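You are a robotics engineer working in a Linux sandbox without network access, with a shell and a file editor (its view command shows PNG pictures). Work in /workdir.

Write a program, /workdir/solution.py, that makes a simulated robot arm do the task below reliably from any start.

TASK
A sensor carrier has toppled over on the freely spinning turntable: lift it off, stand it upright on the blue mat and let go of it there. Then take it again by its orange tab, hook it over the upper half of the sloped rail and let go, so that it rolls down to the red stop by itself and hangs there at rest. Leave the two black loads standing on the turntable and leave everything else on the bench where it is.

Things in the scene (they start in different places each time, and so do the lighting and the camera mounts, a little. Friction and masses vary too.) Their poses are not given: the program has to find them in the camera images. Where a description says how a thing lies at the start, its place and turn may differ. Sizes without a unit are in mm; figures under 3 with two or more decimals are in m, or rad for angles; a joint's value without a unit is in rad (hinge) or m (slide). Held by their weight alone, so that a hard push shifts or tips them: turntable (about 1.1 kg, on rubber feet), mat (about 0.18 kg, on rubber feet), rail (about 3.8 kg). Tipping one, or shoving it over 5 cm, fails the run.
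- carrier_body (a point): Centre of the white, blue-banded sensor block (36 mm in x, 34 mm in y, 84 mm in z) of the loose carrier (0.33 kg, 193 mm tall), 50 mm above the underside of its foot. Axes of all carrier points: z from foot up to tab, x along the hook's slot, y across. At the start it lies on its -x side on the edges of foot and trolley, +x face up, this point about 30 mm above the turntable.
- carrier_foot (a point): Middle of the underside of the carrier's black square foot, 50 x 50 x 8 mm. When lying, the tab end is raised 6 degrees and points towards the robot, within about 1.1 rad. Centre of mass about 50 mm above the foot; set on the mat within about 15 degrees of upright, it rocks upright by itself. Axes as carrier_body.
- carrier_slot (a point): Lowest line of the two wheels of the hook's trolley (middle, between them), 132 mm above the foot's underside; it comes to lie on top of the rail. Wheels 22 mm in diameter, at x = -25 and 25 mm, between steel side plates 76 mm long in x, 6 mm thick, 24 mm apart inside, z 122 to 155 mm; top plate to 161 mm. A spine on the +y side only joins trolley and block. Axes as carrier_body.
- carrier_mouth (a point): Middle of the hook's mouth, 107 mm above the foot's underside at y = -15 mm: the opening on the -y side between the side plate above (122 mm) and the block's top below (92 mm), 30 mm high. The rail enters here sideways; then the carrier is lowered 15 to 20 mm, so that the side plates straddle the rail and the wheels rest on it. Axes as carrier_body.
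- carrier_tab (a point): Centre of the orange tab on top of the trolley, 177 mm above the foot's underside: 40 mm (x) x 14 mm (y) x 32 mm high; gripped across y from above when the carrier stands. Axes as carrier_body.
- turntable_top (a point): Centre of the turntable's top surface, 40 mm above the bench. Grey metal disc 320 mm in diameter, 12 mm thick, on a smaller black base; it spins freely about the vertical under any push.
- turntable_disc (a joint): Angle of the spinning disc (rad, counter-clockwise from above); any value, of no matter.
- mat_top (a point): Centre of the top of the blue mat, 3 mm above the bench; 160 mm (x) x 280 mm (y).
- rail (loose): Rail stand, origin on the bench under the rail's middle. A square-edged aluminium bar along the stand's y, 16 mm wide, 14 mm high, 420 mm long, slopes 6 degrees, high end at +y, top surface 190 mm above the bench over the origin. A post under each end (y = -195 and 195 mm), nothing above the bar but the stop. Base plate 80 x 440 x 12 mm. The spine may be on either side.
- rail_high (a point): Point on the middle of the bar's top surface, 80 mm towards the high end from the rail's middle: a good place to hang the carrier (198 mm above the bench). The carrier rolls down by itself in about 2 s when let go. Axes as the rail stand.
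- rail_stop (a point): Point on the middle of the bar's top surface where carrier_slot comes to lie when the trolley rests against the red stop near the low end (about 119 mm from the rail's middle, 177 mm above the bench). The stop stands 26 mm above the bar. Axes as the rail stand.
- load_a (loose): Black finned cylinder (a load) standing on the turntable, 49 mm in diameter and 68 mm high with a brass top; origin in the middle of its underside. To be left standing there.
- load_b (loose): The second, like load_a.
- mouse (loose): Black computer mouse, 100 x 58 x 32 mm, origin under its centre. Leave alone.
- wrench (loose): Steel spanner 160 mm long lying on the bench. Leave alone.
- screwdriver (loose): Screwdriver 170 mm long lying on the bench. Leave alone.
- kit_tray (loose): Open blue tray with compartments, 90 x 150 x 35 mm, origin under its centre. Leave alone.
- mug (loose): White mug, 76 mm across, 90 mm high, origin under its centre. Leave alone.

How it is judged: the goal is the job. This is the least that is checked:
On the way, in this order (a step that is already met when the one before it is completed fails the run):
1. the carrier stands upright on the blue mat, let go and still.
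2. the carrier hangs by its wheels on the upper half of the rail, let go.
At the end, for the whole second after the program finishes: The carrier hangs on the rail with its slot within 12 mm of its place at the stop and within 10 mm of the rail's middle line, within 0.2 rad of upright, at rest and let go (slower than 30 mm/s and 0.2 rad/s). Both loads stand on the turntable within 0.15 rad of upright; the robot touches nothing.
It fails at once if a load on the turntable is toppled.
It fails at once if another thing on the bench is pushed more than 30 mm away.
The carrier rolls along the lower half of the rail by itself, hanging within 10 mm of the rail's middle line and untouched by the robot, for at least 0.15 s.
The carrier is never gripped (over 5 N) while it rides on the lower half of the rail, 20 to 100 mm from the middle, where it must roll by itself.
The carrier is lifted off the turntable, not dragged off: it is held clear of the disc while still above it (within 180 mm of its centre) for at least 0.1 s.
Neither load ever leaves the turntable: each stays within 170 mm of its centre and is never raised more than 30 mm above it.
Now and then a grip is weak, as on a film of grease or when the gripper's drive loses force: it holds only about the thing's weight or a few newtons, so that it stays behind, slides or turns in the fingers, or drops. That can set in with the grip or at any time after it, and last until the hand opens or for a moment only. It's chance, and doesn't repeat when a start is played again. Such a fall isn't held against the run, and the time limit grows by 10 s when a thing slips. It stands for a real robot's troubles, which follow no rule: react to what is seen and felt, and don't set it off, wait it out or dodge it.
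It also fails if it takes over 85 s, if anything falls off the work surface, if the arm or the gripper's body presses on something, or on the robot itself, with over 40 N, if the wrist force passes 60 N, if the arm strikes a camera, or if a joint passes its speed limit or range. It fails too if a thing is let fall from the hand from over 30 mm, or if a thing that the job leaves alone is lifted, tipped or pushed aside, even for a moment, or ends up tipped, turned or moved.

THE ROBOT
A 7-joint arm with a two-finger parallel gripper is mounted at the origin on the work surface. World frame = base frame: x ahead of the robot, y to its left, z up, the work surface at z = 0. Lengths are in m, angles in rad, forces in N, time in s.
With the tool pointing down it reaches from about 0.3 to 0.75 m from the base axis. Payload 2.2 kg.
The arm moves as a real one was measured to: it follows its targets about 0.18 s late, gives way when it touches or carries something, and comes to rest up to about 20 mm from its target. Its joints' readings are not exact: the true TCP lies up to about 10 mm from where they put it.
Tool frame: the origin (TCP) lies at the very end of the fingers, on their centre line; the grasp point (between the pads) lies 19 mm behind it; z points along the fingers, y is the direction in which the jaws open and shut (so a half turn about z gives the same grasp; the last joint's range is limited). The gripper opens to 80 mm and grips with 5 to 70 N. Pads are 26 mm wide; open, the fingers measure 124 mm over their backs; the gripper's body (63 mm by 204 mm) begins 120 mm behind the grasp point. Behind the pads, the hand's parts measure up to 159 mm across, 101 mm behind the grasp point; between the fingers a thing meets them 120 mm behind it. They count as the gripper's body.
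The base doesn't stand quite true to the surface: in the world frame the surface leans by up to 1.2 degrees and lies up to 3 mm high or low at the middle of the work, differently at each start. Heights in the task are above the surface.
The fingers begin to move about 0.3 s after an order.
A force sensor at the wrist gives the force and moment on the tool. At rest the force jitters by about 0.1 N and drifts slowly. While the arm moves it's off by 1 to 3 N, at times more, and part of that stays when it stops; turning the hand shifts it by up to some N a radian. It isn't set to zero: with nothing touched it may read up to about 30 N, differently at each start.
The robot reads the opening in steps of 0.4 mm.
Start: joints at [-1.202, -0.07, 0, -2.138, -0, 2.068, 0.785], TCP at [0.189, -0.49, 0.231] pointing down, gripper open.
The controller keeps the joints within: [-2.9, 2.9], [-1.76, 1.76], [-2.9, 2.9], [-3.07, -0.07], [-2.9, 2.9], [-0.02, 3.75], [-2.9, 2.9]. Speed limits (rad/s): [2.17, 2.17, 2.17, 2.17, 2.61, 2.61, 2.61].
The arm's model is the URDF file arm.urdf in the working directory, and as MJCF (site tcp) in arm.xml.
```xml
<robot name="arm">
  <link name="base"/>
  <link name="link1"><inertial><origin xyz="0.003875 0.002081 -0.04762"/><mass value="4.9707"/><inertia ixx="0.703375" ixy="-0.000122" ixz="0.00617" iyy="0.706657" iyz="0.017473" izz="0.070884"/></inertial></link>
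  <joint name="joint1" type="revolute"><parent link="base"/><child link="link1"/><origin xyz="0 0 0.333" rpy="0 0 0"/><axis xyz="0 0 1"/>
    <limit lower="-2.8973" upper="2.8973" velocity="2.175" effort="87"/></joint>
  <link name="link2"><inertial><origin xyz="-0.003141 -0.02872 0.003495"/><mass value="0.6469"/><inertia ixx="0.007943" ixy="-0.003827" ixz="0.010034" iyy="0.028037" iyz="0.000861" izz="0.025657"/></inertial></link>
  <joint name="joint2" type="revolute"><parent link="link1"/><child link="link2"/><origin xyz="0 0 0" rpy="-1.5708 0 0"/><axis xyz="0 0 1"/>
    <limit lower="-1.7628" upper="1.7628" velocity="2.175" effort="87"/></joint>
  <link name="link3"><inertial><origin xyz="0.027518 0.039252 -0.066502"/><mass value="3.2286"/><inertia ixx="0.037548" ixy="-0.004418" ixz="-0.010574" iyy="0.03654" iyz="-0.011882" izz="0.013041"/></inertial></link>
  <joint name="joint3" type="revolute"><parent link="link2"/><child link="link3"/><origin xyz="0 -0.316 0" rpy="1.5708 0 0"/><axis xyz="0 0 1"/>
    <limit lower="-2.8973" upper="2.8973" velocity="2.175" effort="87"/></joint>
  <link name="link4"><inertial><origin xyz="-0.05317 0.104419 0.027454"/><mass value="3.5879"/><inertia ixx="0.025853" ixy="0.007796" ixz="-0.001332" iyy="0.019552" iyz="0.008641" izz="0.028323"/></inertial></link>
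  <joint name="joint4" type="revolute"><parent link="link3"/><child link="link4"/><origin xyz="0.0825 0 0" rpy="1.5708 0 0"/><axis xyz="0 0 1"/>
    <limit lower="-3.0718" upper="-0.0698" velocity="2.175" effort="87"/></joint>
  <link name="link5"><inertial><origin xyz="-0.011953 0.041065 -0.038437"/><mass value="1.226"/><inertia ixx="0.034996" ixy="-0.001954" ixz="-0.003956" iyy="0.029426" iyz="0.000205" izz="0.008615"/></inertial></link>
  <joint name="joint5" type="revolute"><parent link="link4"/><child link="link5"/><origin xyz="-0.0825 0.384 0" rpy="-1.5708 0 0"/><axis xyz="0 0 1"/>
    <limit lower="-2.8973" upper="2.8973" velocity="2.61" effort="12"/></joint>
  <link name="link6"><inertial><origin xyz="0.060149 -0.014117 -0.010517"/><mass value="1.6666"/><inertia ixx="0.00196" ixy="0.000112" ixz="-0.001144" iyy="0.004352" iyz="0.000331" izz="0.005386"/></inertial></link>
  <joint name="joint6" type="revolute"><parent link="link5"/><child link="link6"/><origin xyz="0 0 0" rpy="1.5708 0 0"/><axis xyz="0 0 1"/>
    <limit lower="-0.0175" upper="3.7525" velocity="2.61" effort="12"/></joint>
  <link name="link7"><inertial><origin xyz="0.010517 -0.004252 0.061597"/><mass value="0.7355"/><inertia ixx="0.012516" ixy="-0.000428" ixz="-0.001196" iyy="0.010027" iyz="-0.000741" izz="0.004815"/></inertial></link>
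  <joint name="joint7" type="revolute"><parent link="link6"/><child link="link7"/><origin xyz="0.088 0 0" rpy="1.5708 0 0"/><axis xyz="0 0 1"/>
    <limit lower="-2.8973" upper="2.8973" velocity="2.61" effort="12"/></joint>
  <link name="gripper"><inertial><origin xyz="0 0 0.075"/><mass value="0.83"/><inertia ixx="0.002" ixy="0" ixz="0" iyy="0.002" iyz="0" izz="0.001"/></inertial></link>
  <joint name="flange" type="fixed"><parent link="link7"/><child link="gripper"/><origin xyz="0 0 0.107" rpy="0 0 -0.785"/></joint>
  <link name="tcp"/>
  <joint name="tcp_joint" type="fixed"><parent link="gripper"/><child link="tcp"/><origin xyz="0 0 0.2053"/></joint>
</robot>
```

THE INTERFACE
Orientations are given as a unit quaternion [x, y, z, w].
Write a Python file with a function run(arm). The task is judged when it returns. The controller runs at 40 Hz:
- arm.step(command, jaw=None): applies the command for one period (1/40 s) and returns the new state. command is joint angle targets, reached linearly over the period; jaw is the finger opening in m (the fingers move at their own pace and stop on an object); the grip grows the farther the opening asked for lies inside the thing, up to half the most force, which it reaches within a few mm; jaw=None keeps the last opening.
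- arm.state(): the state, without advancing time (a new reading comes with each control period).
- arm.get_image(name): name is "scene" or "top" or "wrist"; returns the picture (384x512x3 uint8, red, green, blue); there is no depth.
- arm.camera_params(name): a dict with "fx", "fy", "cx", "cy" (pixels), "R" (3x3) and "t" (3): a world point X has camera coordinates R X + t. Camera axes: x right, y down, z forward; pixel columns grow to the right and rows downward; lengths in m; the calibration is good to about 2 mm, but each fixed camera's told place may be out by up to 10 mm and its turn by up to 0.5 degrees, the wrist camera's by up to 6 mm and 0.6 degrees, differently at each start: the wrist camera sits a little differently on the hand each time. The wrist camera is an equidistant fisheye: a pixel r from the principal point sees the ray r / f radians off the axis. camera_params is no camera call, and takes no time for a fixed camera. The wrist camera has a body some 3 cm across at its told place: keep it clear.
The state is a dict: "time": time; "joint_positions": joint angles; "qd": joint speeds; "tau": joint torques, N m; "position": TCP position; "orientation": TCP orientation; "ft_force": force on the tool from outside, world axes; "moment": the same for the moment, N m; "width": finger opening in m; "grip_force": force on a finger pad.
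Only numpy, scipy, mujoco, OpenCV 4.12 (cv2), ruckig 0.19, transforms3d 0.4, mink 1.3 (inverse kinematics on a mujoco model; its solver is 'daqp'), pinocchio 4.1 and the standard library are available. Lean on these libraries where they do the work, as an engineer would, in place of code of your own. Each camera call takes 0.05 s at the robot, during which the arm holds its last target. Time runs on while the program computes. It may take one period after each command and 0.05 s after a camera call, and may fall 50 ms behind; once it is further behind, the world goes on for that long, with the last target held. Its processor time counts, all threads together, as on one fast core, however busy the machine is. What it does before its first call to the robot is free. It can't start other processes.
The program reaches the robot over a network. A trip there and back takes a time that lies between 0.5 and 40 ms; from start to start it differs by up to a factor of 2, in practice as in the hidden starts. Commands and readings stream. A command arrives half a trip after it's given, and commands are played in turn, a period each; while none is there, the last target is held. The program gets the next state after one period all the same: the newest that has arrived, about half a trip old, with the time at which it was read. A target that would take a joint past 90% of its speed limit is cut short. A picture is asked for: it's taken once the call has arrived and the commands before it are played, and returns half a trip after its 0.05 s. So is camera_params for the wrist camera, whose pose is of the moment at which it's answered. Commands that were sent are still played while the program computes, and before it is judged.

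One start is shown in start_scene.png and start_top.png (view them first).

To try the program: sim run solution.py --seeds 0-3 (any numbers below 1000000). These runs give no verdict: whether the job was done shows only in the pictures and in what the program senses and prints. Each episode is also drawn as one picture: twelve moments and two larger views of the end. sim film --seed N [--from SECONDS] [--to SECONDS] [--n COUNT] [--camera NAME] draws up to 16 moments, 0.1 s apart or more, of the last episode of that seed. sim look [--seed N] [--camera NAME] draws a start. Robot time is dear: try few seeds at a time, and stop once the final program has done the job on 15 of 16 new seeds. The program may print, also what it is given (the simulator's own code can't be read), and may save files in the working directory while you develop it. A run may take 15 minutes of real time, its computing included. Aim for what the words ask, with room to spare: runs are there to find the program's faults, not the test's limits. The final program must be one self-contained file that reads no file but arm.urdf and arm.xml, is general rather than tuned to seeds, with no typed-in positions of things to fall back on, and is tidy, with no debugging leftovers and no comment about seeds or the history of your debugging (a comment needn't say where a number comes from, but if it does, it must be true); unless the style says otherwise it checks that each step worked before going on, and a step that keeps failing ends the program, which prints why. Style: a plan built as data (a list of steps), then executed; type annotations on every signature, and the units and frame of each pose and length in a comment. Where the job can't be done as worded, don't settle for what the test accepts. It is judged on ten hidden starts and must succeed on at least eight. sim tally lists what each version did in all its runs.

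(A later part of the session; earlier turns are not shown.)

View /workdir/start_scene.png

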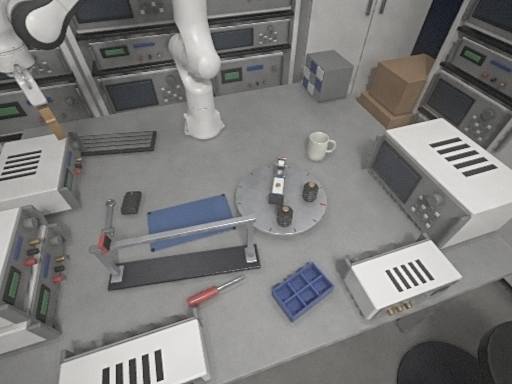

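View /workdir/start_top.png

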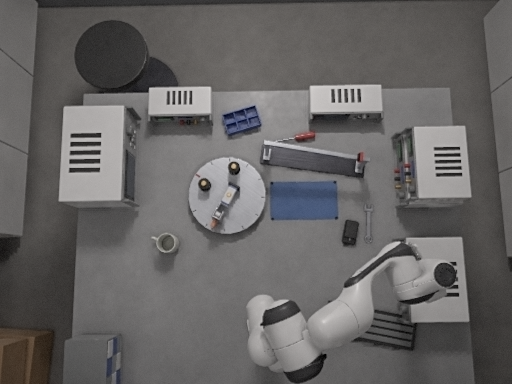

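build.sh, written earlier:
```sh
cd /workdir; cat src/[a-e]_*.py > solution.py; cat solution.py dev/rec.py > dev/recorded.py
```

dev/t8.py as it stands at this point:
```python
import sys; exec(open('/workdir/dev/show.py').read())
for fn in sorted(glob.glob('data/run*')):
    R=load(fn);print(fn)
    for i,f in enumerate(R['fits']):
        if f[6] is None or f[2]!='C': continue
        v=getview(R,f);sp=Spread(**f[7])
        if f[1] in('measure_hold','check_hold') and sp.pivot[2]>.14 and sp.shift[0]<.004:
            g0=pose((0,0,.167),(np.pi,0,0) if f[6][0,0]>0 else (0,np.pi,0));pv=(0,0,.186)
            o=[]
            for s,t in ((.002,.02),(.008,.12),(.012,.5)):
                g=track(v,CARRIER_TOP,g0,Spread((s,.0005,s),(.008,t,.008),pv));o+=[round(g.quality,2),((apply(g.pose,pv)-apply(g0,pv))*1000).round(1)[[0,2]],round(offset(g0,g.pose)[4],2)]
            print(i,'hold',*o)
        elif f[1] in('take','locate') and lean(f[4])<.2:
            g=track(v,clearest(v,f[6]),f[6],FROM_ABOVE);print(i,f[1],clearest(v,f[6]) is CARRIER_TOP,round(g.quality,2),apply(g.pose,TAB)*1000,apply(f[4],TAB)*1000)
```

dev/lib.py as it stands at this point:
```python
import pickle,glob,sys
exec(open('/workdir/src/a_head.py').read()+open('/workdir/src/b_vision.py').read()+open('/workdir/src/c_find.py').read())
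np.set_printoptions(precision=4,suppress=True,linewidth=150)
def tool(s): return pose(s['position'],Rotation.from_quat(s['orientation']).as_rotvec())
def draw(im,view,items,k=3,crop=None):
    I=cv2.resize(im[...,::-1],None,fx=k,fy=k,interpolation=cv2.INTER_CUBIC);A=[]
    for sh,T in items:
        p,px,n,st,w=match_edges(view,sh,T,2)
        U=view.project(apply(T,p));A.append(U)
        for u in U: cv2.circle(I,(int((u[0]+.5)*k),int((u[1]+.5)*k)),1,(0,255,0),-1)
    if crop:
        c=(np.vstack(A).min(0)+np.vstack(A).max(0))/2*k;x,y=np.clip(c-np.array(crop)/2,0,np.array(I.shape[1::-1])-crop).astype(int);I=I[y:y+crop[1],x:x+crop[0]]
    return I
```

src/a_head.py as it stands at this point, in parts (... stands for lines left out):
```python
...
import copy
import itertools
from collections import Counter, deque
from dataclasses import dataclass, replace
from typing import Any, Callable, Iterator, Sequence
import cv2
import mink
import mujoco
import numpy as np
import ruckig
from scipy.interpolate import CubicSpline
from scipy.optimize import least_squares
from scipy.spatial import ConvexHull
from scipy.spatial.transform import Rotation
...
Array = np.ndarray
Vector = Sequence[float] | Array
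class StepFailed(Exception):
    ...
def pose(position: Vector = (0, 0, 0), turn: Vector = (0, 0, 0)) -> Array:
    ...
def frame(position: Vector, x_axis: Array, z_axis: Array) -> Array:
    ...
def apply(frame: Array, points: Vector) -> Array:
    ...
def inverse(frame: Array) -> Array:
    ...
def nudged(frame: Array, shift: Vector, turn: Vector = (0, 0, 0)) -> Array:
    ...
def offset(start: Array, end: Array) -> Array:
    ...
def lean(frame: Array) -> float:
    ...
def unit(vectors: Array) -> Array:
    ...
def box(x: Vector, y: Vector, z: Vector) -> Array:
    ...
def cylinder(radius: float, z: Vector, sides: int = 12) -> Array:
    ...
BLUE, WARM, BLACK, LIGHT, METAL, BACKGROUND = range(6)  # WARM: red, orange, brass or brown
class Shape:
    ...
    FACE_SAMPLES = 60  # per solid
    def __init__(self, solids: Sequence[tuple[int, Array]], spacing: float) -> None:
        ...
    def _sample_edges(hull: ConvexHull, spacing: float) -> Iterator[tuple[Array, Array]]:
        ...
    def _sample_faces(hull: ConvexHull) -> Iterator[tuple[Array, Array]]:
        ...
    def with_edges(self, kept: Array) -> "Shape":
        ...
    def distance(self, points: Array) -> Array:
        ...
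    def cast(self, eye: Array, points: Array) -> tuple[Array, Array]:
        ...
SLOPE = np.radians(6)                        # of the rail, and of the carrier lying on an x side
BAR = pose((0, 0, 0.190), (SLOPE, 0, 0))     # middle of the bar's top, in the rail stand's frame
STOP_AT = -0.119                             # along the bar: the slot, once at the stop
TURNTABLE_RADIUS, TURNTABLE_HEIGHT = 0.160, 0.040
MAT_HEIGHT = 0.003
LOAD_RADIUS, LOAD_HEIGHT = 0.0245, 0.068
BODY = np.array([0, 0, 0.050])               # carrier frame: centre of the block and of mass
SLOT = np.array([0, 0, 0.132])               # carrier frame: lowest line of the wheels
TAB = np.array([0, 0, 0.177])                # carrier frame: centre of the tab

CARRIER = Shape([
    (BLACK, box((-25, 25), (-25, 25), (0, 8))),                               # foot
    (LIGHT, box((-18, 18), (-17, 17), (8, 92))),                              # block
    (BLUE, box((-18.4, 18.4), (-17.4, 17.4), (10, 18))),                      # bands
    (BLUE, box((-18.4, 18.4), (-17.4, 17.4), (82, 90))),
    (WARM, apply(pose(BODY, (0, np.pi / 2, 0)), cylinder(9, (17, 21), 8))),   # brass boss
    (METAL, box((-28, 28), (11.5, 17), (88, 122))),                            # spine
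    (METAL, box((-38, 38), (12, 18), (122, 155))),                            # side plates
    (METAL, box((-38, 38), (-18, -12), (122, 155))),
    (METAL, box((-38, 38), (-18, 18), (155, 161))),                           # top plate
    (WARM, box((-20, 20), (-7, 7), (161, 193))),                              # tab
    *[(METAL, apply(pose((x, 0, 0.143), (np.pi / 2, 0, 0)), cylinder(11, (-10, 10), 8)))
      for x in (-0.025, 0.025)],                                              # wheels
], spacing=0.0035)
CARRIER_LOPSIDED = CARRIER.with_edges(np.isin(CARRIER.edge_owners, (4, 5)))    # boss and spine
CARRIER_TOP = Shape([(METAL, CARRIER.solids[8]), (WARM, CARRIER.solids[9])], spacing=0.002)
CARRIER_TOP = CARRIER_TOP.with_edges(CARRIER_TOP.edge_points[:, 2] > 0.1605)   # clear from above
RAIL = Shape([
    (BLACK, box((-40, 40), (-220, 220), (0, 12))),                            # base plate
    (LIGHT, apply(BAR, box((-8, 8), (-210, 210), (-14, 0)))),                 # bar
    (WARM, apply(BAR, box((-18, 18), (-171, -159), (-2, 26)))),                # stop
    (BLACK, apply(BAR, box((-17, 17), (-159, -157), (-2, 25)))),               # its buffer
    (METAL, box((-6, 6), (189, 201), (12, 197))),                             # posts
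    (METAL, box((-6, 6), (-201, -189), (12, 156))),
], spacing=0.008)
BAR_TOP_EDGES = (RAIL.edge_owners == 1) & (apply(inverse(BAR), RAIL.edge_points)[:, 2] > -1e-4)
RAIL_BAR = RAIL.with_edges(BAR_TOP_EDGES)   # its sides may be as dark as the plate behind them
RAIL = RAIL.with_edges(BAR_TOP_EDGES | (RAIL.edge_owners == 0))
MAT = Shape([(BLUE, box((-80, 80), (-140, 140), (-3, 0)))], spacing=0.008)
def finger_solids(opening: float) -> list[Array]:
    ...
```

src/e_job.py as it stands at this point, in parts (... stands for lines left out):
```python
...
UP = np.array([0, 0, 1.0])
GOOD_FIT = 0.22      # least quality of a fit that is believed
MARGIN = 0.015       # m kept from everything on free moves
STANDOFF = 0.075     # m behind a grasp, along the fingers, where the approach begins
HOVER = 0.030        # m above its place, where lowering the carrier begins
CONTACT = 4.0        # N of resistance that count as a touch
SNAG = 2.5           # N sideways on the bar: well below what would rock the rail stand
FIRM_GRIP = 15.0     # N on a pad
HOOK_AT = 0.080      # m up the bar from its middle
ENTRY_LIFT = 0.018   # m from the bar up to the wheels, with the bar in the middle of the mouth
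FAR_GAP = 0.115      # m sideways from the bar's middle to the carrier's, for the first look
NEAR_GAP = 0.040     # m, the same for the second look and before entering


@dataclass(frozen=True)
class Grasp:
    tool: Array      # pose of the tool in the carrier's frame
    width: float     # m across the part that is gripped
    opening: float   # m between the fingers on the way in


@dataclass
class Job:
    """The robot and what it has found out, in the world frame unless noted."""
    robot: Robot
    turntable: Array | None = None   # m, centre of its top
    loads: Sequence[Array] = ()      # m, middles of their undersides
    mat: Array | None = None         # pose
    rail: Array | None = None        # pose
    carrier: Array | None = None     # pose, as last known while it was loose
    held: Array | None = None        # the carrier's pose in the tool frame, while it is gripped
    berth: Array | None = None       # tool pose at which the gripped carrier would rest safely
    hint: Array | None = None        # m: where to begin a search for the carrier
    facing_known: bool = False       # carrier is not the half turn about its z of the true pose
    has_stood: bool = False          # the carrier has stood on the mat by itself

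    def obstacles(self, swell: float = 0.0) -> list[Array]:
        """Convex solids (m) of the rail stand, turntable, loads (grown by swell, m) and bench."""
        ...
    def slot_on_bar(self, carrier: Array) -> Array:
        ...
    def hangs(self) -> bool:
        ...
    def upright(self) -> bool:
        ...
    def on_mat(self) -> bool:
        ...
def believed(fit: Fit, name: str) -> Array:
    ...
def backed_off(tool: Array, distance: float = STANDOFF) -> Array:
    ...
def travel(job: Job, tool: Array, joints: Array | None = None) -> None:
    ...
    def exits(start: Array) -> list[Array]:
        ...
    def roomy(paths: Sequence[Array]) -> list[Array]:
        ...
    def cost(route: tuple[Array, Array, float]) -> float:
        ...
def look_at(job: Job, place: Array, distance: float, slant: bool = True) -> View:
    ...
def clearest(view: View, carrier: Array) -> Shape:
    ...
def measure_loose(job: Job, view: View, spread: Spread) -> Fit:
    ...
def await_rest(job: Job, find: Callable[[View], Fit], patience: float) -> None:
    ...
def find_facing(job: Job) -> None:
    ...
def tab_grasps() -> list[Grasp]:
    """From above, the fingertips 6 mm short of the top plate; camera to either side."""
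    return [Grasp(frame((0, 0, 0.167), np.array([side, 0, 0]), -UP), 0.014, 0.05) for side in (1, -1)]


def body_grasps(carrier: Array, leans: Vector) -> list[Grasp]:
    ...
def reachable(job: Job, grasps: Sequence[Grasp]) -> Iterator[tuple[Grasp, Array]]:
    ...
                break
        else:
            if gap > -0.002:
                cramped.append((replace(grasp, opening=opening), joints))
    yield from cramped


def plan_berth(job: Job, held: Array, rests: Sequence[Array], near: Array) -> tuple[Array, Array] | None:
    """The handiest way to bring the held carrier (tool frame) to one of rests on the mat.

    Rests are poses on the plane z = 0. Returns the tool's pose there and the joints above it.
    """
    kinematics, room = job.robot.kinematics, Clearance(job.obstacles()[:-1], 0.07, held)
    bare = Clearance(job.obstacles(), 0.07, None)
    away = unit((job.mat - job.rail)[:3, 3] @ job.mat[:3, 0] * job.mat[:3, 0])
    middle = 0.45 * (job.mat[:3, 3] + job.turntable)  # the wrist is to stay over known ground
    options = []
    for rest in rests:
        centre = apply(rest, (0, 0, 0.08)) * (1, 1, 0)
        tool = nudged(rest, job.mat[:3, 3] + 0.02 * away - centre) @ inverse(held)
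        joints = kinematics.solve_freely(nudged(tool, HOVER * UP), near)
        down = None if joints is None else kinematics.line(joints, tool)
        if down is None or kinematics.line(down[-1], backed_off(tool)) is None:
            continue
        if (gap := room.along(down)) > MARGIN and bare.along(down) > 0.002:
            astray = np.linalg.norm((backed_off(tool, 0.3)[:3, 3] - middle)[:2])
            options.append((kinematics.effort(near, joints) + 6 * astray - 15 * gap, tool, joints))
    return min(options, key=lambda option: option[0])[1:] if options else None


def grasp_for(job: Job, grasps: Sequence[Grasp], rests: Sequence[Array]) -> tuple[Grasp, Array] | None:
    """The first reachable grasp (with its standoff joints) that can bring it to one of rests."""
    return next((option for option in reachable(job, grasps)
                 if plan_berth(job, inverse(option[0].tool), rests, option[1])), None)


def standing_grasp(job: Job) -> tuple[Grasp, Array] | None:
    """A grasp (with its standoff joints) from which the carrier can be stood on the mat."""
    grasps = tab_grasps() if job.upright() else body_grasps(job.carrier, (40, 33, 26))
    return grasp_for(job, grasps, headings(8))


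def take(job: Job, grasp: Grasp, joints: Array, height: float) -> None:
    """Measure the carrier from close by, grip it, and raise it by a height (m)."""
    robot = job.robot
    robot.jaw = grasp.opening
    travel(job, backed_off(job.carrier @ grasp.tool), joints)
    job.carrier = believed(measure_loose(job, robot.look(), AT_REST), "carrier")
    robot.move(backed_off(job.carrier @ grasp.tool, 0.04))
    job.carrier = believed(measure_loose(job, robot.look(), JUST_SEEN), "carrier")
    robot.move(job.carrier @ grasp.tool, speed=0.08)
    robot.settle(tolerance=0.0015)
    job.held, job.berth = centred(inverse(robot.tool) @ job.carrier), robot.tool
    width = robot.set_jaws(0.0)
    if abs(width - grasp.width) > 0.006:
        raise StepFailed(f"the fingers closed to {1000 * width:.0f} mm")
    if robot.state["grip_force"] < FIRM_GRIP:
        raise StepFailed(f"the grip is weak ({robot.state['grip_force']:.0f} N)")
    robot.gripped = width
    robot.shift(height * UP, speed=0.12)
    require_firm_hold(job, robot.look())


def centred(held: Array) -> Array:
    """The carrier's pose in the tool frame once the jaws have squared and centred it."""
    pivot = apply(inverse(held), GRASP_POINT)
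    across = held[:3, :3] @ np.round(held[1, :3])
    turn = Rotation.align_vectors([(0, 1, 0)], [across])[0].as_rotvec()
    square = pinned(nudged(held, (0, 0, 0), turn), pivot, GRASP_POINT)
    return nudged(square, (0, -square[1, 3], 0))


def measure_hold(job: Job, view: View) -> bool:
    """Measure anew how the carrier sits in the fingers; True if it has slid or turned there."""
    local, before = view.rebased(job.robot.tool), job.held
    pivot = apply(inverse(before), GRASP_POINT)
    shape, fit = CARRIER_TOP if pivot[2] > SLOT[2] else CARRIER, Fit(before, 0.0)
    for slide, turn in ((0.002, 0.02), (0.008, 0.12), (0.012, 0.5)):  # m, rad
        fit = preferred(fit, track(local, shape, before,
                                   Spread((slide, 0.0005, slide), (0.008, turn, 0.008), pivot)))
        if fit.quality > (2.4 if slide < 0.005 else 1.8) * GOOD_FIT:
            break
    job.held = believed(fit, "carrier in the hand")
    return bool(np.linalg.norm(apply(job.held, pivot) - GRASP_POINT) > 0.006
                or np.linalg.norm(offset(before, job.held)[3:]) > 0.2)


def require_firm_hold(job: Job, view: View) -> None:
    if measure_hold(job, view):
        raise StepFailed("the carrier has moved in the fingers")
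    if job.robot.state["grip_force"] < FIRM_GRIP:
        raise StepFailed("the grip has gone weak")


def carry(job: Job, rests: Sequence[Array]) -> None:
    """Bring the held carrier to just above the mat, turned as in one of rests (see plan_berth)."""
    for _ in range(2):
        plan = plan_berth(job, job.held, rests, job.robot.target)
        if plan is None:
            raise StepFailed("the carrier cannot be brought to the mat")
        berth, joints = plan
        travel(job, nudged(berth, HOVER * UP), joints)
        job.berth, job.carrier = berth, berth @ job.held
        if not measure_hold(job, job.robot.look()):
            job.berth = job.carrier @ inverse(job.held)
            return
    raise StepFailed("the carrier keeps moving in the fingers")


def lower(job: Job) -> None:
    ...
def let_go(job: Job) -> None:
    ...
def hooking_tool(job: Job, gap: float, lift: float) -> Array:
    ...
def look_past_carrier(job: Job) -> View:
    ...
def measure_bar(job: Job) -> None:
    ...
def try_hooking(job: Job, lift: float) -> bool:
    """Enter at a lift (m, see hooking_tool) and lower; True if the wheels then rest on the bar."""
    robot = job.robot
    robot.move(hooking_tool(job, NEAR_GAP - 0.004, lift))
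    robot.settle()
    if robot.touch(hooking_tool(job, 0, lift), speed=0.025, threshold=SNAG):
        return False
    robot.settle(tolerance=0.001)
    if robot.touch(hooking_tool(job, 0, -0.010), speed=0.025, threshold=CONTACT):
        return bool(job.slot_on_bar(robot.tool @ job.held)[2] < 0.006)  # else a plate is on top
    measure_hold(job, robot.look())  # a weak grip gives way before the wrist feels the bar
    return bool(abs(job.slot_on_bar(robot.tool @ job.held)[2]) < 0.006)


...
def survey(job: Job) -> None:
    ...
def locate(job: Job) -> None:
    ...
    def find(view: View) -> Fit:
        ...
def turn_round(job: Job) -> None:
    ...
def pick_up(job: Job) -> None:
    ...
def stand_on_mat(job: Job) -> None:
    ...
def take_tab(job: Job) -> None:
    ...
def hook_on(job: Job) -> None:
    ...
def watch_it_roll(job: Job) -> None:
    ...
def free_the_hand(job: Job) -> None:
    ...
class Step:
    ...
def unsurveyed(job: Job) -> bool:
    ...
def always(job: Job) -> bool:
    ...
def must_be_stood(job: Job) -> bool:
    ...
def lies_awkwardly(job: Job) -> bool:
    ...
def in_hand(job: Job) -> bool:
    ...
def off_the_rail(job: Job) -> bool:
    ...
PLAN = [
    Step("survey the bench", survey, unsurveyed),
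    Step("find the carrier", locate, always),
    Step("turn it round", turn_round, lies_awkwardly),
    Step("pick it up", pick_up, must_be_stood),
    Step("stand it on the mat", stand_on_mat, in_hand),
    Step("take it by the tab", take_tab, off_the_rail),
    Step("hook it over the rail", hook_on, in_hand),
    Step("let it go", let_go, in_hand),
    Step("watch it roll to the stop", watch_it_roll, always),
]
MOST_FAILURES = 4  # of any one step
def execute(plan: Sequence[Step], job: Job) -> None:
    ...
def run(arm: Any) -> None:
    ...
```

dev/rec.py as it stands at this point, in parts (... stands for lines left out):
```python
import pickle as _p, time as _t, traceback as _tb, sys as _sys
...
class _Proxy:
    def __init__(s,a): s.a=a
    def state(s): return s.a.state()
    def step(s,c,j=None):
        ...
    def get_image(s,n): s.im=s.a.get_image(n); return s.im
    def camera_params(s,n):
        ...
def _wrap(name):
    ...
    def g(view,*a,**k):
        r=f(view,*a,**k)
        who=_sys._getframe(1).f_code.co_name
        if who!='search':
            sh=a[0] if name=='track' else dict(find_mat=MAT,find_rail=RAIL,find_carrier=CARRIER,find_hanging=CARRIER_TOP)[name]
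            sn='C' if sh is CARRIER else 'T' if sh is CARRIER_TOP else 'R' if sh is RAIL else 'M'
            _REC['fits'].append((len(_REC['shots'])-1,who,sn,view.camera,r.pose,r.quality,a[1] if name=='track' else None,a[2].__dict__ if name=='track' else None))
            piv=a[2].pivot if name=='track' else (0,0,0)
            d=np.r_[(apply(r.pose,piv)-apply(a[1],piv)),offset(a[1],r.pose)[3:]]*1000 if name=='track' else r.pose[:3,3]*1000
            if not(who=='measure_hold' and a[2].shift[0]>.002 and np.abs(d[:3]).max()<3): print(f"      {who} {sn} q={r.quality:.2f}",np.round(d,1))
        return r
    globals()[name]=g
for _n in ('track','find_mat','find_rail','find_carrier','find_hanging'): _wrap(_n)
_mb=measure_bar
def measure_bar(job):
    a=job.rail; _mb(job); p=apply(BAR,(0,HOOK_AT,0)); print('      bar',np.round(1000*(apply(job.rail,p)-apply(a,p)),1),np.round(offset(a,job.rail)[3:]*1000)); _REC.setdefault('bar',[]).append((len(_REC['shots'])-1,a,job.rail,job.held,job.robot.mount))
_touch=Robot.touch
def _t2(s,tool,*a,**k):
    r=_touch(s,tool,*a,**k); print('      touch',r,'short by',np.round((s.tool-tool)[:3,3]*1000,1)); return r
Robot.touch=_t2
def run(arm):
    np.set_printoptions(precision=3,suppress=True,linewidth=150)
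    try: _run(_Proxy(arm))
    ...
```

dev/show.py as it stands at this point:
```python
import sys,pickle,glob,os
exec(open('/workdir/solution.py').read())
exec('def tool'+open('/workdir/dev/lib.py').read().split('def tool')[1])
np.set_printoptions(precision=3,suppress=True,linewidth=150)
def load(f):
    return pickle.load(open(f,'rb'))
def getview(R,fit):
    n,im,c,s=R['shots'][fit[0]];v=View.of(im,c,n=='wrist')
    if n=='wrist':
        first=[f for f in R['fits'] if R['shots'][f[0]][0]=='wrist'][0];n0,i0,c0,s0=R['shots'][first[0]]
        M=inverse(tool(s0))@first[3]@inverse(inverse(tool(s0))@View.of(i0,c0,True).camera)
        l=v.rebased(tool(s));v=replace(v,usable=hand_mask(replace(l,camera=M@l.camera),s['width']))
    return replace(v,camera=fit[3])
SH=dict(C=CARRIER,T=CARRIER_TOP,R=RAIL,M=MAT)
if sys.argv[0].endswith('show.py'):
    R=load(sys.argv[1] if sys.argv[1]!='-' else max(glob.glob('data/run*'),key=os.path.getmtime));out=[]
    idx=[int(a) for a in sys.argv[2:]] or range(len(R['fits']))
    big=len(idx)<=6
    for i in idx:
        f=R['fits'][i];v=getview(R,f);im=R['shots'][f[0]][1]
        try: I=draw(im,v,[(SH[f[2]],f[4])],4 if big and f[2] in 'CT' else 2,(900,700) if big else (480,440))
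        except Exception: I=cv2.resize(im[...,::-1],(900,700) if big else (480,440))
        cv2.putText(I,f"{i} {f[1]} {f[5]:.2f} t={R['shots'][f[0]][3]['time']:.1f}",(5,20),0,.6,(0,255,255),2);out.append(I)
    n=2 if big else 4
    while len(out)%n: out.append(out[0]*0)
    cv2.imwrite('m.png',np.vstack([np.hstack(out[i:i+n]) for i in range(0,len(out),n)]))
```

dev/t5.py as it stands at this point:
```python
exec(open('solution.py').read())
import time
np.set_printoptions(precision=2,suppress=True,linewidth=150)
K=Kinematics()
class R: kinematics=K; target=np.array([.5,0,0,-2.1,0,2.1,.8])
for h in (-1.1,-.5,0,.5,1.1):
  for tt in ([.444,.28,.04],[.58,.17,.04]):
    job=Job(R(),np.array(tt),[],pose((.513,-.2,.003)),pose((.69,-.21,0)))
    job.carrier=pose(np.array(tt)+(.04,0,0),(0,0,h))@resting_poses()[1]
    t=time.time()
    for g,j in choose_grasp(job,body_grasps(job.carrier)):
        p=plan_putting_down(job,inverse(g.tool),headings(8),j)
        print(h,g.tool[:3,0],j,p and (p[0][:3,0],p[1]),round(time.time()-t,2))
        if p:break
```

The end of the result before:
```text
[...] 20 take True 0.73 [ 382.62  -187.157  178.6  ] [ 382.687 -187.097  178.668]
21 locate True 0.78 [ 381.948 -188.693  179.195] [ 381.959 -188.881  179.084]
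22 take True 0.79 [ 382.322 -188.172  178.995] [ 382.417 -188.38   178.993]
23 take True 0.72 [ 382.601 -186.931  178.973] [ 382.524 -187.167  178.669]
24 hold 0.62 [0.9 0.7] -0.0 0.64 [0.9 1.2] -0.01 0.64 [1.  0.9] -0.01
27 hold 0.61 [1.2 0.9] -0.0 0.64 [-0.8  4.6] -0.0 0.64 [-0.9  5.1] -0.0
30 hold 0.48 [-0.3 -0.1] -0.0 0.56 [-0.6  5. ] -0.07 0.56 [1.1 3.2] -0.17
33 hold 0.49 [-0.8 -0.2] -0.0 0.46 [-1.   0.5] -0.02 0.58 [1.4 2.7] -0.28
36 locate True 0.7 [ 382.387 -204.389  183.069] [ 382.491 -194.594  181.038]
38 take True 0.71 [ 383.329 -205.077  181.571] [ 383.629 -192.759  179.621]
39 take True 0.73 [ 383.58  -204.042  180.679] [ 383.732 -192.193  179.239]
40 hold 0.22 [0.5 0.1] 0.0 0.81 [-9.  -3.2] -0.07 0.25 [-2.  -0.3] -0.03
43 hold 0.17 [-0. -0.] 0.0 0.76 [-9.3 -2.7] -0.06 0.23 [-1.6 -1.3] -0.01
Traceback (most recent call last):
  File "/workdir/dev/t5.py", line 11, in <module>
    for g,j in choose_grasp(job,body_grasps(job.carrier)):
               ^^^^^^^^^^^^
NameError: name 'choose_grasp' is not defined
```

```bash
cd /workdir; cat > dev/t8.py <<'E'
import sys; exec(open('/workdir/dev/show.py').read())
S=Shape([(METAL, CARRIER.solids[8]), (WARM, CARRIER.solids[9])], spacing=0.001)
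P=S.edge_points
ends=S.with_edges((np.abs(S.edge_tangents[:,1])>.9)&((P[:,2]>.19)|((S.edge_owners==0)&(P[:,2]>.1605))))
out=[]
for fn in sorted(glob.glob('data/run*')):
    R=load(fn);print(fn)
    for i,f in enumerate(R['fits']):
        if f[6] is None or f[2]!='C': continue
        v=getview(R,f);sp=Spread(**f[7])
        if f[1] in('measure_hold','check_hold') and sp.pivot[2]>.14 and sp.shift[0]<.004:
            g0=pose((0,0,.167),(np.pi,0,0) if f[6][0,0]>0 else (0,np.pi,0));pv=(0,0,.18)
            o=[]
            for x,s,t in ((.003,.001,.005),(.0007,.004,.05),(.001,.01,.1)):
                g=track(v,ends,g0,Spread((x,.0003,s),(.003,t,.003),pv));o+=[round(g.quality,2),((apply(g.pose,pv)-apply(g0,pv))*1000).round(1)[[0,2]],round(offset(g0,g.pose)[4],2)]
                if x==.003 and R['shots'][f[0]][3]['position'][2]<.22: x0=apply(g.pose,pv)[0]-apply(g0,pv)[0]
                if x==.003: g0=nudged(g0,(x0,0,0))
            print(i,'hold',*o);out.append(draw(R['shots'][f[0]][1],v,[(ends,g.pose)],4,(300,600)))
cv2.imwrite('m.png',np.vstack([np.hstack(out[i:i+6]) for i in (0,6)]))
E
python dev/t8.py
```

View /workdir/m.png

```text
data/run_221695259.pkl
14 hold 0.76 [2.3 0.1] 0.0 0.78 [0.  0.2] -0.0 0.78 [0.  0.2] -0.0
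16 hold 0.64 [2.1 0.1] -0.0 0.66 [-0. -0.] -0.0 0.65 [-0.   0.3] -0.01
data/run_222002753.pkl
data/run_222220369.pkl
15 hold 0.53 [2.6 0. ] 0.0 0.53 [0.  0.1] 0.0 0.74 [-0.1  5.1] -0.04
17 hold 0.53 [1.3 0. ] 0.0 0.52 [0.1 0.7] 0.01 0.71 [0.  4.3] -0.02
data/run_222221648.pkl
15 hold 0.67 [1.5 0.1] -0.0 0.69 [-0.   0.3] -0.0 0.7 [0.  0.3] -0.01
18 hold 0.66 [ 1.6 -0. ] 0.0 0.68 [0.1 0. ] 0.01 0.69 [0.1 0. ] 0.01
data/run_222274621.pkl
15 hold 0.76 [1.6 0.1] 0.0 0.77 [0.  0.1] -0.0 0.77 [0.  0.1] -0.0
24 hold 0.77 [ 1.7 -0.2] 0.0 0.79 [ 0.  -0.4] 0.01 0.8 [ 0.2 -0.8] -0.0
27 hold 0.73 [1.5 0.4] -0.0 0.75 [-0.3  0.8] -0.0 0.77 [-0.4  1. ] -0.0
30 hold 0.5 [0. 0.] -0.0 0.41 [0.1 1.3] -0.0 0.41 [-0.   1.6] -0.0
33 hold 0.5 [-0.5 -0. ] -0.0 0.38 [0.1 1.6] 0.0 0.38 [0.  1.7] 0.0
40 hold 0.22 [-0.7 -0. ] -0.0 0.22 [-0.  -0.2] -0.0 0.21 [-0.  -0.3] -0.0
43 hold 0.66 [-10.9  -0.6] -0.0 0.16 [0. 0.] 0.0 0.16 [0. 0.] 0.0
```

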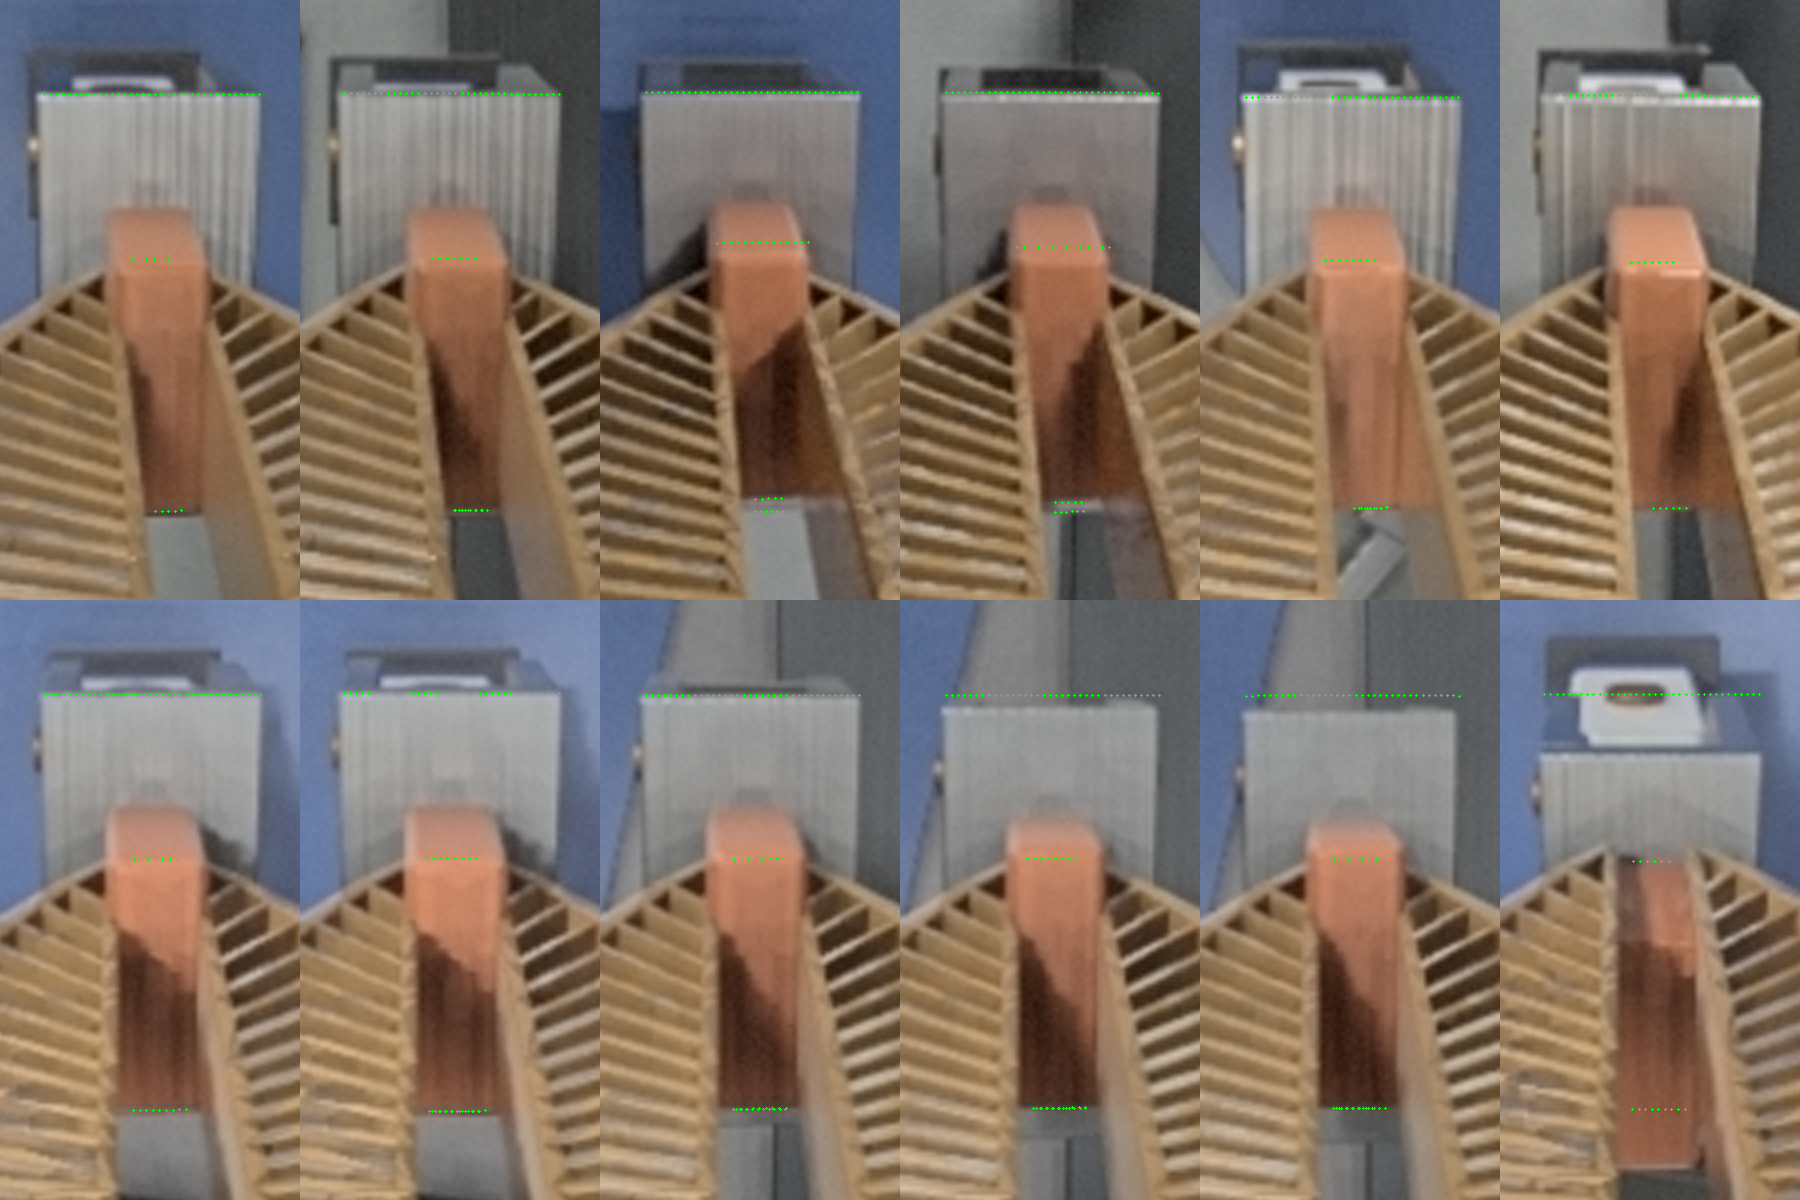

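```bash
cd /workdir; python - <<'E'
exec(open('dev/ed.py').read())
between('src/a_head.py','CARRIER_TOP = Shape','RAIL = Shape','''TOP_PARTS = [(METAL, CARRIER.solids[8]), (WARM, CARRIER.solids[9])]           # top plate and tab
CARRIER_TOP = Shape(TOP_PARTS, spacing=0.002)                                 # as seen from above
CARRIER_TOP = CARRIER_TOP.with_edges(CARRIER_TOP.edge_points[:, 2] > PLATE_TOP - 1e-4)
CARRIER_ENDS = Shape(TOP_PARTS, spacing=0.001)                # as seen between fingers on the tab
CARRIER_ENDS = CARRIER_ENDS.with_edges(
    (np.abs(CARRIER_ENDS.edge_tangents[:, 1]) > 0.9)
    & (CARRIER_ENDS.edge_points[:, 2] > np.where(CARRIER_ENDS.edge_owners, TAB[2], PLATE_TOP - 1e-4)))
''')
sub('src/a_head.py',("\nCARRIER = Shape","PLATE_TOP = 0.161                            # carrier frame: height of the top plate's top\n\nCARRIER = Shape"))
between('src/e_job.py','def take(','def centred','''def take(job: Job, grasp: Grasp, joints: Array, height: float) -> None:
    """Measure the carrier from close by, grip it, and raise it by a height (m)."""
    robot = job.robot
    robot.jaw = grasp.opening
    travel(job, backed_off(job.carrier @ grasp.tool), joints)
    job.carrier = believed(measure_loose(job, robot.look(), AT_REST), "carrier")
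    robot.move(backed_off(job.carrier @ grasp.tool, 0.042))
    job.carrier = believed(measure_loose(job, robot.look(), JUST_SEEN), "carrier")
    job.held, job.tab_seen = inverse(grasp.tool), None  # from here on, the hand must back off
    if grasp.by_tab:
        feel_top_plate(job, grasp)
    robot.move(job.carrier @ grasp.tool, speed=0.08)
    robot.settle(tolerance=0.0015)
    job.held, job.berth = centred(inverse(robot.tool) @ job.carrier), robot.tool
    width = robot.set_jaws(0.0)
    if abs(width - grasp.width) > 0.006:
        raise StepFailed(f"the fingers closed to {1000 * width:.0f} mm")
    if robot.state["grip_force"] < FIRM_GRIP:
        raise StepFailed(f"the grip is weak ({robot.state['grip_force']:.0f} N)")
    robot.gripped = width
    if grasp.by_tab:
        spread = Spread((0.003, 0.0003, 0.003), (0.003, 0.005, 0.003), TAB)
        job.tab_seen = track(robot.look().rebased(robot.tool), CARRIER_ENDS, job.held, spread).pose
    robot.shift(height * UP, speed=0.12)
    require_firm_hold(job, robot.look())


def feel_top_plate(job: Job, grasp: Grasp) -> None:
    """Touch the top plate beside the tab: seen from above, the carrier's height is uncertain."""
    robot, tool = job.robot, job.carrier @ grasp.tool
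    robot.jaw = 0.028
    if (robot.touch(backed_off(tool, 0.008), speed=0.07, threshold=CONTACT)
            or not robot.touch(backed_off(tool, -0.014), speed=0.02, threshold=CONTACT - 1)):
        raise StepFailed("the fingertips did not find the top plate")
    height = apply(inverse(job.carrier), robot.tool[:3, 3])[2]
    job.carrier = job.carrier @ pose((0, 0, height - PLATE_TOP))


''')
between('src/e_job.py','def measure_hold(','def require_firm','''def block_has_moved(job: Job, view: View) -> bool:
    """Measure anew how the block sits in the fingers (view: tool frame); True if it has slipped."""
    before, pivot = job.held, apply(inverse(job.held), GRASP_POINT)
    fit = Fit(before, 0.0)
    for slide, turn in ((0.002, 0.02), (0.008, 0.12), (0.012, 0.5)):  # m, rad
        spread = Spread((slide, 0.0005, slide), (0.008, turn, 0.008), pivot)
        fit = preferred(fit, track(view, CARRIER, before, spread))
        if fit.quality > 2 * GOOD_FIT:
            break
    job.held = believed(fit, "carrier in the hand")
    return bool(np.linalg.norm(apply(job.held, pivot) - GRASP_POINT) > 0.006
                or np.linalg.norm(offset(before, job.held)[3:]) > 0.2)


def tab_has_moved(job: Job, view: View) -> bool:
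    """Whether the tab has slid down since it was gripped (view: tool frame); it may sag a little."""
    spread = Spread((0.001, 0.0003, 0.006), (0.003, 0.08, 0.003), TAB)
    fits = [fit_edges([view], CARRIER_ENDS, job.tab_seen, spread, np.array([0, 0, slide, 0, sag, 0]),
                      reaches=(4, 3, 2)) for slide in (0, 1, 2) for sag in (0, -1.2, 1.2)]
    fit = preferred(fits[0], max(fits, key=lambda fit: fit.quality))
    slide = apply(believed(fit, "carrier in the hand"), TAB) - apply(job.tab_seen, TAB)
    return bool(slide[2] > 0.004)


def has_moved(job: Job, view: View) -> bool:
    """Whether a wrist view shows that the carrier has slipped in the fingers."""
    check = block_has_moved if job.tab_seen is None else tab_has_moved
    return check(job, view.rebased(job.robot.tool))


''')
between('src/e_job.py','    if robot.touch(hooking_tool(job, 0, -0.010)','\n\n# ----','''    landed = robot.touch(hooking_tool(job, 0, -0.012), speed=0.025, threshold=CONTACT)
    return landed and bool(job.slot_on_bar(robot.tool @ job.held)[2] < 0.006)  # else on a side plate
''')
sub('src/e_job.py',("measure_hold(job,","has_moved(job,"),
("    opening: float   # m between the fingers on the way in\n","    opening: float   # m between the fingers on the way in\n    by_tab: bool = False\n"),
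("    berth: Array","    tab_seen: Array | None = None    # that pose as it first looked, if it is gripped by the tab\n    berth: Array"),
("the fingertips 6 mm short","the fingertips 2 mm short"),
("    return [Grasp(frame((0, 0, 0.167), np.array([side, 0, 0]), -UP), 0.014, 0.05) for side in (1, -1)]","    return [Grasp(frame((0, 0, PLATE_TOP + 0.002), np.array([side, 0, 0]), -UP), 0.014, 0.05, True)\n            for side in (1, -1)]"))
sub('dev/rec.py',("'T' if sh is CARRIER_TOP else","'T' if sh is CARRIER_TOP else 'E' if sh is CARRIER_ENDS else"),
("_touch=Robot","""_pf=preferred
def preferred(a,b):
    r=_pf(a,b)
    if _sys._getframe(1).f_code.co_name=='tab_has_moved': print('      tab q=%.2f'%r.quality,'z %.1f pitch %.2f'%(r.change[2]*6,r.change[4]*.08),'first q=%.2f z %.1f'%(a.quality,a.change[2]*6))
    return r
_touch=Robot"""),("who=='measure_hold'","who=='xx'"))
sub('dev/show.py',("C=CARRIER,","C=CARRIER,E=CARRIER_ENDS,"),("'CT'","'CTE'"))
sub('dev/t5.py',("choose_grasp(job,body_grasps(job.carrier))","reachable(job,body_grasps(job.carrier,(40,33,26)))"),("plan_putting_down","plan_berth"),("p[0][:3,0]","p[0][:3,2]"))
E
sh build.sh; python dev/t5.py; sim run dev/recorded.py --seeds 1,4,5
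```

```text
-1.1 [ 0.64  0.   -0.77] [ 1.73  0.6  -0.93 -1.9  -0.09  2.05  2.78] (array([-0.  , -0.77, -0.64]), array([-0.02,  0.3 , -0.03, -2.31, -1.19,  2.18,  0.12])) 0.09
-1.1 [ 0.64  0.   -0.77] [ 1.32  0.6  -0.8  -1.84 -0.21  2.19  2.61] (array([-0.  , -0.77, -0.64]), array([-0.02,  0.3 , -0.03, -2.31, -1.19,  2.18,  0.12])) 0.08
-0.5 [ 0.64  0.   -0.77] [-0.74 -0.58  1.66 -2.46 -0.02  2.6   2.25] (array([-0.  , -0.77, -0.64]), array([-0.02,  0.3 , -0.03, -2.31, -1.19,  2.18,  0.12])) 0.08
-0.5 [ 0.64  0.   -0.77] [ 0.47  0.13  0.04 -2.33 -1.02  2.55  2.64] (array([-0.  , -0.77, -0.64]), array([-0.02,  0.3 , -0.03, -2.31, -1.19,  2.18,  0.12])) 0.08
0 [ 0.54  0.   -0.84] [ 0.56 -0.16  0.08 -2.68 -0.86  2.79  2.2 ] (array([-0.  , -0.84, -0.54]), array([ 0.04,  0.36, -0.03, -2.28, -1.25,  2.07,  0.21])) 0.08
0 [ 0.64  0.   -0.77] [ 0.2   0.03  0.02 -2.51 -1.39  3.02  2.36] (array([-0.  , -0.77, -0.64]), array([-0.02,  0.3 , -0.03, -2.31, -1.19,  2.18,  0.12])) 0.08
0.5 [ 0.64  0.   -0.77] [ 0.67 -0.18 -0.02 -2.95  0.41  3.37  0.52] (array([-0.  , -0.77, -0.64]), array([-0.02,  0.3 , -0.03, -2.31, -1.19,  2.18,  0.12])) 0.08
0.5 [ 0.64  0.   -0.77] [ 0.31  0.03  0.03 -2.51  1.42  3.05 -0.77] (array([-0.  , -0.77, -0.64]), array([-0.02,  0.3 , -0.03, -2.31, -1.19,  2.18,  0.12])) 0.08
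1.1 [ 0.64  0.   -0.77] [ 0.33 -0.15  0.03 -2.68  1.22  2.72 -1.06] (array([-0.  , -0.77, -0.64]), array([-0.02,  0.3 , -0.03, -2.31, -1.19,  2.18,  0.12])) 0.08
1.1 [ 0.64  0.   -0.77] [-0.01  0.15  0.01 -2.29  0.97  2.5  -1.09] (array([-0.  , -0.77, -0.64]), array([-0.02,  0.3 , -0.03, -2.31, -1.19,  2.18,  0.12])) 0.08
seed 1: ran (44.86 s, 3.92 s of it while the program computed)
  peaks (forces smoothed over 0.04 s; joint_speed as a share of its limit): {'wrist_N': 6.05, 'joint_speed': 0.57}
  printed:
          survey M q=0.85 [ 394.8 -141.1   -0.5]
          survey R q=0.46 [ 578.3 -184.4    1.2]
          survey M q=0.86 [ 401.7 -179.4    6.1]
          survey R q=0.29 [ 0.8 -0.9  0.  -0.1 -0.2 -1. ]
      3.4 s  done: survey the bench
          find C q=0.55 [598.2 130.   66.9]
          find T q=0.00 [ 609.7 -325.3   54.3]
      6.6 s  done: find the carrier
          measure_loose C q=0.57 [-7.4  8.3 -3.  10.4  8.8 14.5]
          measure_loose C q=0.51 [-0.2 -0.7 -0.3  4.   0.9  0.1]
          block_has_moved C q=0.53 [-0.   0.  -0.2  0.6  1.8  0.4]
     14.2 s  done: pick it up
          block_has_moved C q=0.57 [ 0.4 -0.1 -0.  -0.2  2.1  1.1]
          touch True short by [ 0.9 -0.4 14.6]
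          stand_on_mat C q=0.51 [  4.3  -1.5   1.3   1.4   7.5 -18.9]
     23.1 s  done: stand it on the mat
          measure_loose T q=0.70 [ -6.2  -6.5  -0.9  -3.6   0.2 -20.8]
          measure_loose T q=0.71 [ 0.2  1.3 -1.7 -2.8  1.   4. ]
          touch False short by [0.2 1.5 0.6]
          touch True short by [ 0.6  0.7 13.3]
          take E q=0.75 [ 1.4  0.   2.1  0.  -0.1 -0. ]
          tab q=0.75 z 0.5 pitch -0.01 first q=0.75 z 0.5
     31.1 s  done: take it by the tab
          tab q=0.77 z 0.5 pitch 0.01 first q=0.77 z 0.5
          tab q=0.76 z 0.5 pitch 0.01 first q=0.76 z 0.5
          bar [ 2.6  1.1 -5.1] [-1. -0.  4.]
          touch False short by [ 0.2 -0.2  0.2]
          touch True short by [ 1.6 -0.5  6.5]
     37.4 s  done: hook it over the rail
     39.1 s  done: let it go
          watch_it_roll R q=0.28 [-1.3  0.4 -0.1  0.  -0.  -1.3]
          watch_it_roll T q=0.59 [ 615.2 -318.1   47.1]
     43.6 s  done: watch it roll to the stop
    data/run_222547099.pkl
seed 4: ran (59.17 s, 4.36 s of it while the program computed)
  peaks (forces smoothed over 0.04 s; joint_speed as a share of its limit): {'wrist_N': 4.16, 'joint_speed': 0.57}
  printed:
          survey M q=0.84 [ 515.1 -167.2   -1.3]
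          survey R q=0.75 [685.2 -83.5  -0.5]
          survey M q=0.85 [ 524.5 -186.     7.6]
          survey R q=0.52 [ 0.9  2.   0.7 -0.2  6.1  0.9]
      3.6 s  done: survey the bench
          find C q=0.63 [601.2 233.1  68.9]
          find T q=0.02 [690.7  73.4  83.8]
      6.8 s  done: find the carrier
          measure_loose C q=0.56 [ -4.8   7.   -0.4 -10.    8.4  22.3]
          measure_loose C q=0.59 [-0.4 -0.2  0.1 -4.9  2.   1.3]
          block_has_moved C q=0.63 [-0.9 -0.3 -0.2 -0.  -2.3 -3. ]
     13.1 s  done: pick it up
          block_has_moved C q=0.49 [ 0.4 -0.2 -0.3 -0.2  0.3 -1.7]
          touch True short by [-0.3 -0.7 15.2]
          stand_on_mat C q=0.48 [ 2.6 -0.9  1.4  0.6  1.5  0.4]
     19.0 s  done: stand it on the mat
          measure_loose T q=0.65 [ -5.8 -10.2  -0.2  -1.3   3.6  -8.6]
          measure_loose T q=0.59 [ 0.3  1.  -2.2 -2.1 -2.5  8.1]
          touch False short by [0.  1.3 0.5]
          touch True short by [ 0.5  1.  12.4]
          take E q=0.05 [-0.  0. -0. -0. -0.  0.]
          tab q=0.06 z -0.0 pitch -0.00 first q=0.06 z -0.0
     26.5 s  FAILED: take it by the tab: the carrier in the hand is not to be seen (fit quality 0.06)
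          touch True short by [-0.2 -0.9 15.1]
          measure_loose T q=0.54 [ 0.4 -0.4 -0.3  0.8 -4.4  7.8]
     30.3 s  done: find the carrier
          measure_loose T q=0.56 [-1.2  1.2 -0.3  0.3 -3.9  5.7]
          measure_loose T q=0.53 [ 0.5 -0.6 -2.3 -1.9 -5.7  2.4]
          touch False short by [-0.1  0.7  0.7]
          touch True short by [ 0.1  0.2 13.2]
          take E q=0.04 [-0.  0. -0. -0. -0.  0.]
          tab q=0.04 z -0.0 pitch -0.00 first q=0.04 z -0.0
     35.8 s  FAILED: take it by the tab: the carrier in the hand is not to be seen (fit quality 0.04)
          touch True short by [ 0.3 -0.2 15.1]
          measure_loose T q=0.55 [ 0.9 -1.4  1.2  2.3 -4.5  7. ]
     39.7 s  done: find the carrier
          measure_loose T q=0.54 [-1.3  0.8 -0.3  0.5 -3.7 -1.2]
          measure_loose T q=0.56 [ 0.2  0.5 -1.1 -1.1 -2.9  7. ]
          touch False short by [0.1 0.9 0.9]
          touch True short by [ 0.5  0.7 10.4]
          take E q=0.03 [-0. -0. -0.  0.  0. -0.]
          tab q=0.03 z -0.0 pitch 0.00 first q=0.03 z -0.0
     45.2 s  FAILED: take it by the tab: the carrier in the hand is not to be seen (fit quality 0.03)
          touch True short by [-0.1 -0.6 15.1]
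          measure_loose T q=0.56 [ 0.7 -1.9  1.1  2.5 -3.9  7.2]
     49.1 s  done: find the carrier
          measure_loose T q=0.54 [-1.   0.9 -0.2  0.5 -2.7 -3.5]
          measure_loose T q=0.56 [ 0.2  0.  -1.6 -1.8 -1.  -2.4]
          touch False short by [0.1 0.8 0.9]
          touch True short by [ 0.5  0.7 10.6]
          take E q=0.03 [-0.  0. -0.  0. -0. -0.]
          tab q=0.04 z 0.0 pitch 0.00 first q=0.04 z 0.0
     54.6 s  FAILED: take it by the tab: the carrier in the hand is not to be seen (fit quality 0.04)
          touch True short by [ 0.  -0.4 15. ]
    giving up: 'take it by the tab' keeps failing: the carrier in the hand is not to be seen (fit quality 0.04)
    data/run_222568091.pkl
seed 5: ran (49.99 s, 4.15 s of it while the program computed)
  peaks (forces smoothed over 0.04 s; joint_speed as a share of its limit): {'wrist_N': 5.01, 'joint_speed': 0.57}
  printed:
          survey M q=0.85 [474.2 -47.4  -2.7]
          survey R q=0.73 [ 662.6 -167.5   -0.1]
          survey M q=0.86 [477.9 -65.4  -1.9]
          survey R q=0.71 [ 1.5 -1.9 -0.8 -0.8 -1.8 -1.6]
      3.6 s  done: survey the bench
          find C q=0.59 [663.9 240.9  68.8]
          find T q=0.00 [ 643.6 -289.1   46.2]
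      6.8 s  done: find the carrier
          measure_loose C q=0.63 [-4.3  6.   0.4  2.1  1.6 16.5]
          measure_loose C q=0.60 [-0.9 -0.2 -0.4 -0.2  1.7  0.8]
          block_has_moved C q=0.63 [-0.6 -0.1 -0.3 -0.9 -1.1  0.2]
     13.6 s  done: pick it up
          block_has_moved C q=0.55 [ 0.  -0.2  0.3 -0.7 -0.8 -0. ]
          touch True short by [-1.  -1.3 18.2]
          stand_on_mat C q=0.48 [ -0.   -0.8   1.4   0.4 -20.8   3.7]
     20.0 s  done: stand it on the mat
          measure_loose T q=0.76 [-4.5 -7.  -0.8 -2.6 -6.5  1.3]
          measure_loose T q=0.74 [-0.4  0.8 -1.9 -2.2 -6.8  1. ]
          touch False short by [-0.2  1.3  0.6]
          touch True short by [ 0.3  0.9 12.2]
          take E q=0.77 [1.5 0.  1.3 0.  0.5 0. ]
     27.7 s  FAILED: take it by the tab: the carrier slipped out of the fingers
          measure_loose T q=0.81 [-0.1 -2.9 -0.5 -3.2 -5.9 -3.4]
     30.2 s  done: find the carrier
          measure_loose T q=0.75 [-0.4  2.  -0.5 -2.  -7.  -0.9]
          measure_loose T q=0.75 [-0.6  1.2 -0.4 -2.7 -5.4 -1.2]
          touch False short by [-0.4 -1.9  0.6]
          touch True short by [ 0.1 -1.1 13.6]
          take E q=0.76 [1.6 0.  0.7 0.  0.6 0. ]
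          tab q=0.84 z 0.5 pitch 0.02 first q=0.84 z 0.5
     35.9 s  done: take it by the tab
          tab q=0.75 z 0.6 pitch 0.02 first q=0.75 z 0.6
          tab q=0.77 z 0.3 pitch 0.02 first q=0.77 z 0.3
          bar [-0.9  0.3 -6.8] [-1.  0.  4.]
          touch False short by [ 0.4 -0.5  0.4]
          touch True short by [ 0.1 -2.  12.7]
     42.6 s  done: hook it over the rail
     44.4 s  done: let it go
          watch_it_roll R q=0.54 [0.5 6.6 1.3 1.7 3.5 2. ]
          watch_it_roll T q=0.69 [ 648.2 -285.2   37.9]
     48.7 s  done: watch it roll to the stop
    data/run_222558735.pkl
seed 1 drawn, picture: /workdir/pics/film_11_1.png
seed 4 drawn, picture: /workdir/pics/film_11_4.png
seed 5 drawn, picture: /workdir/pics/film_11_5.png
3 run
```

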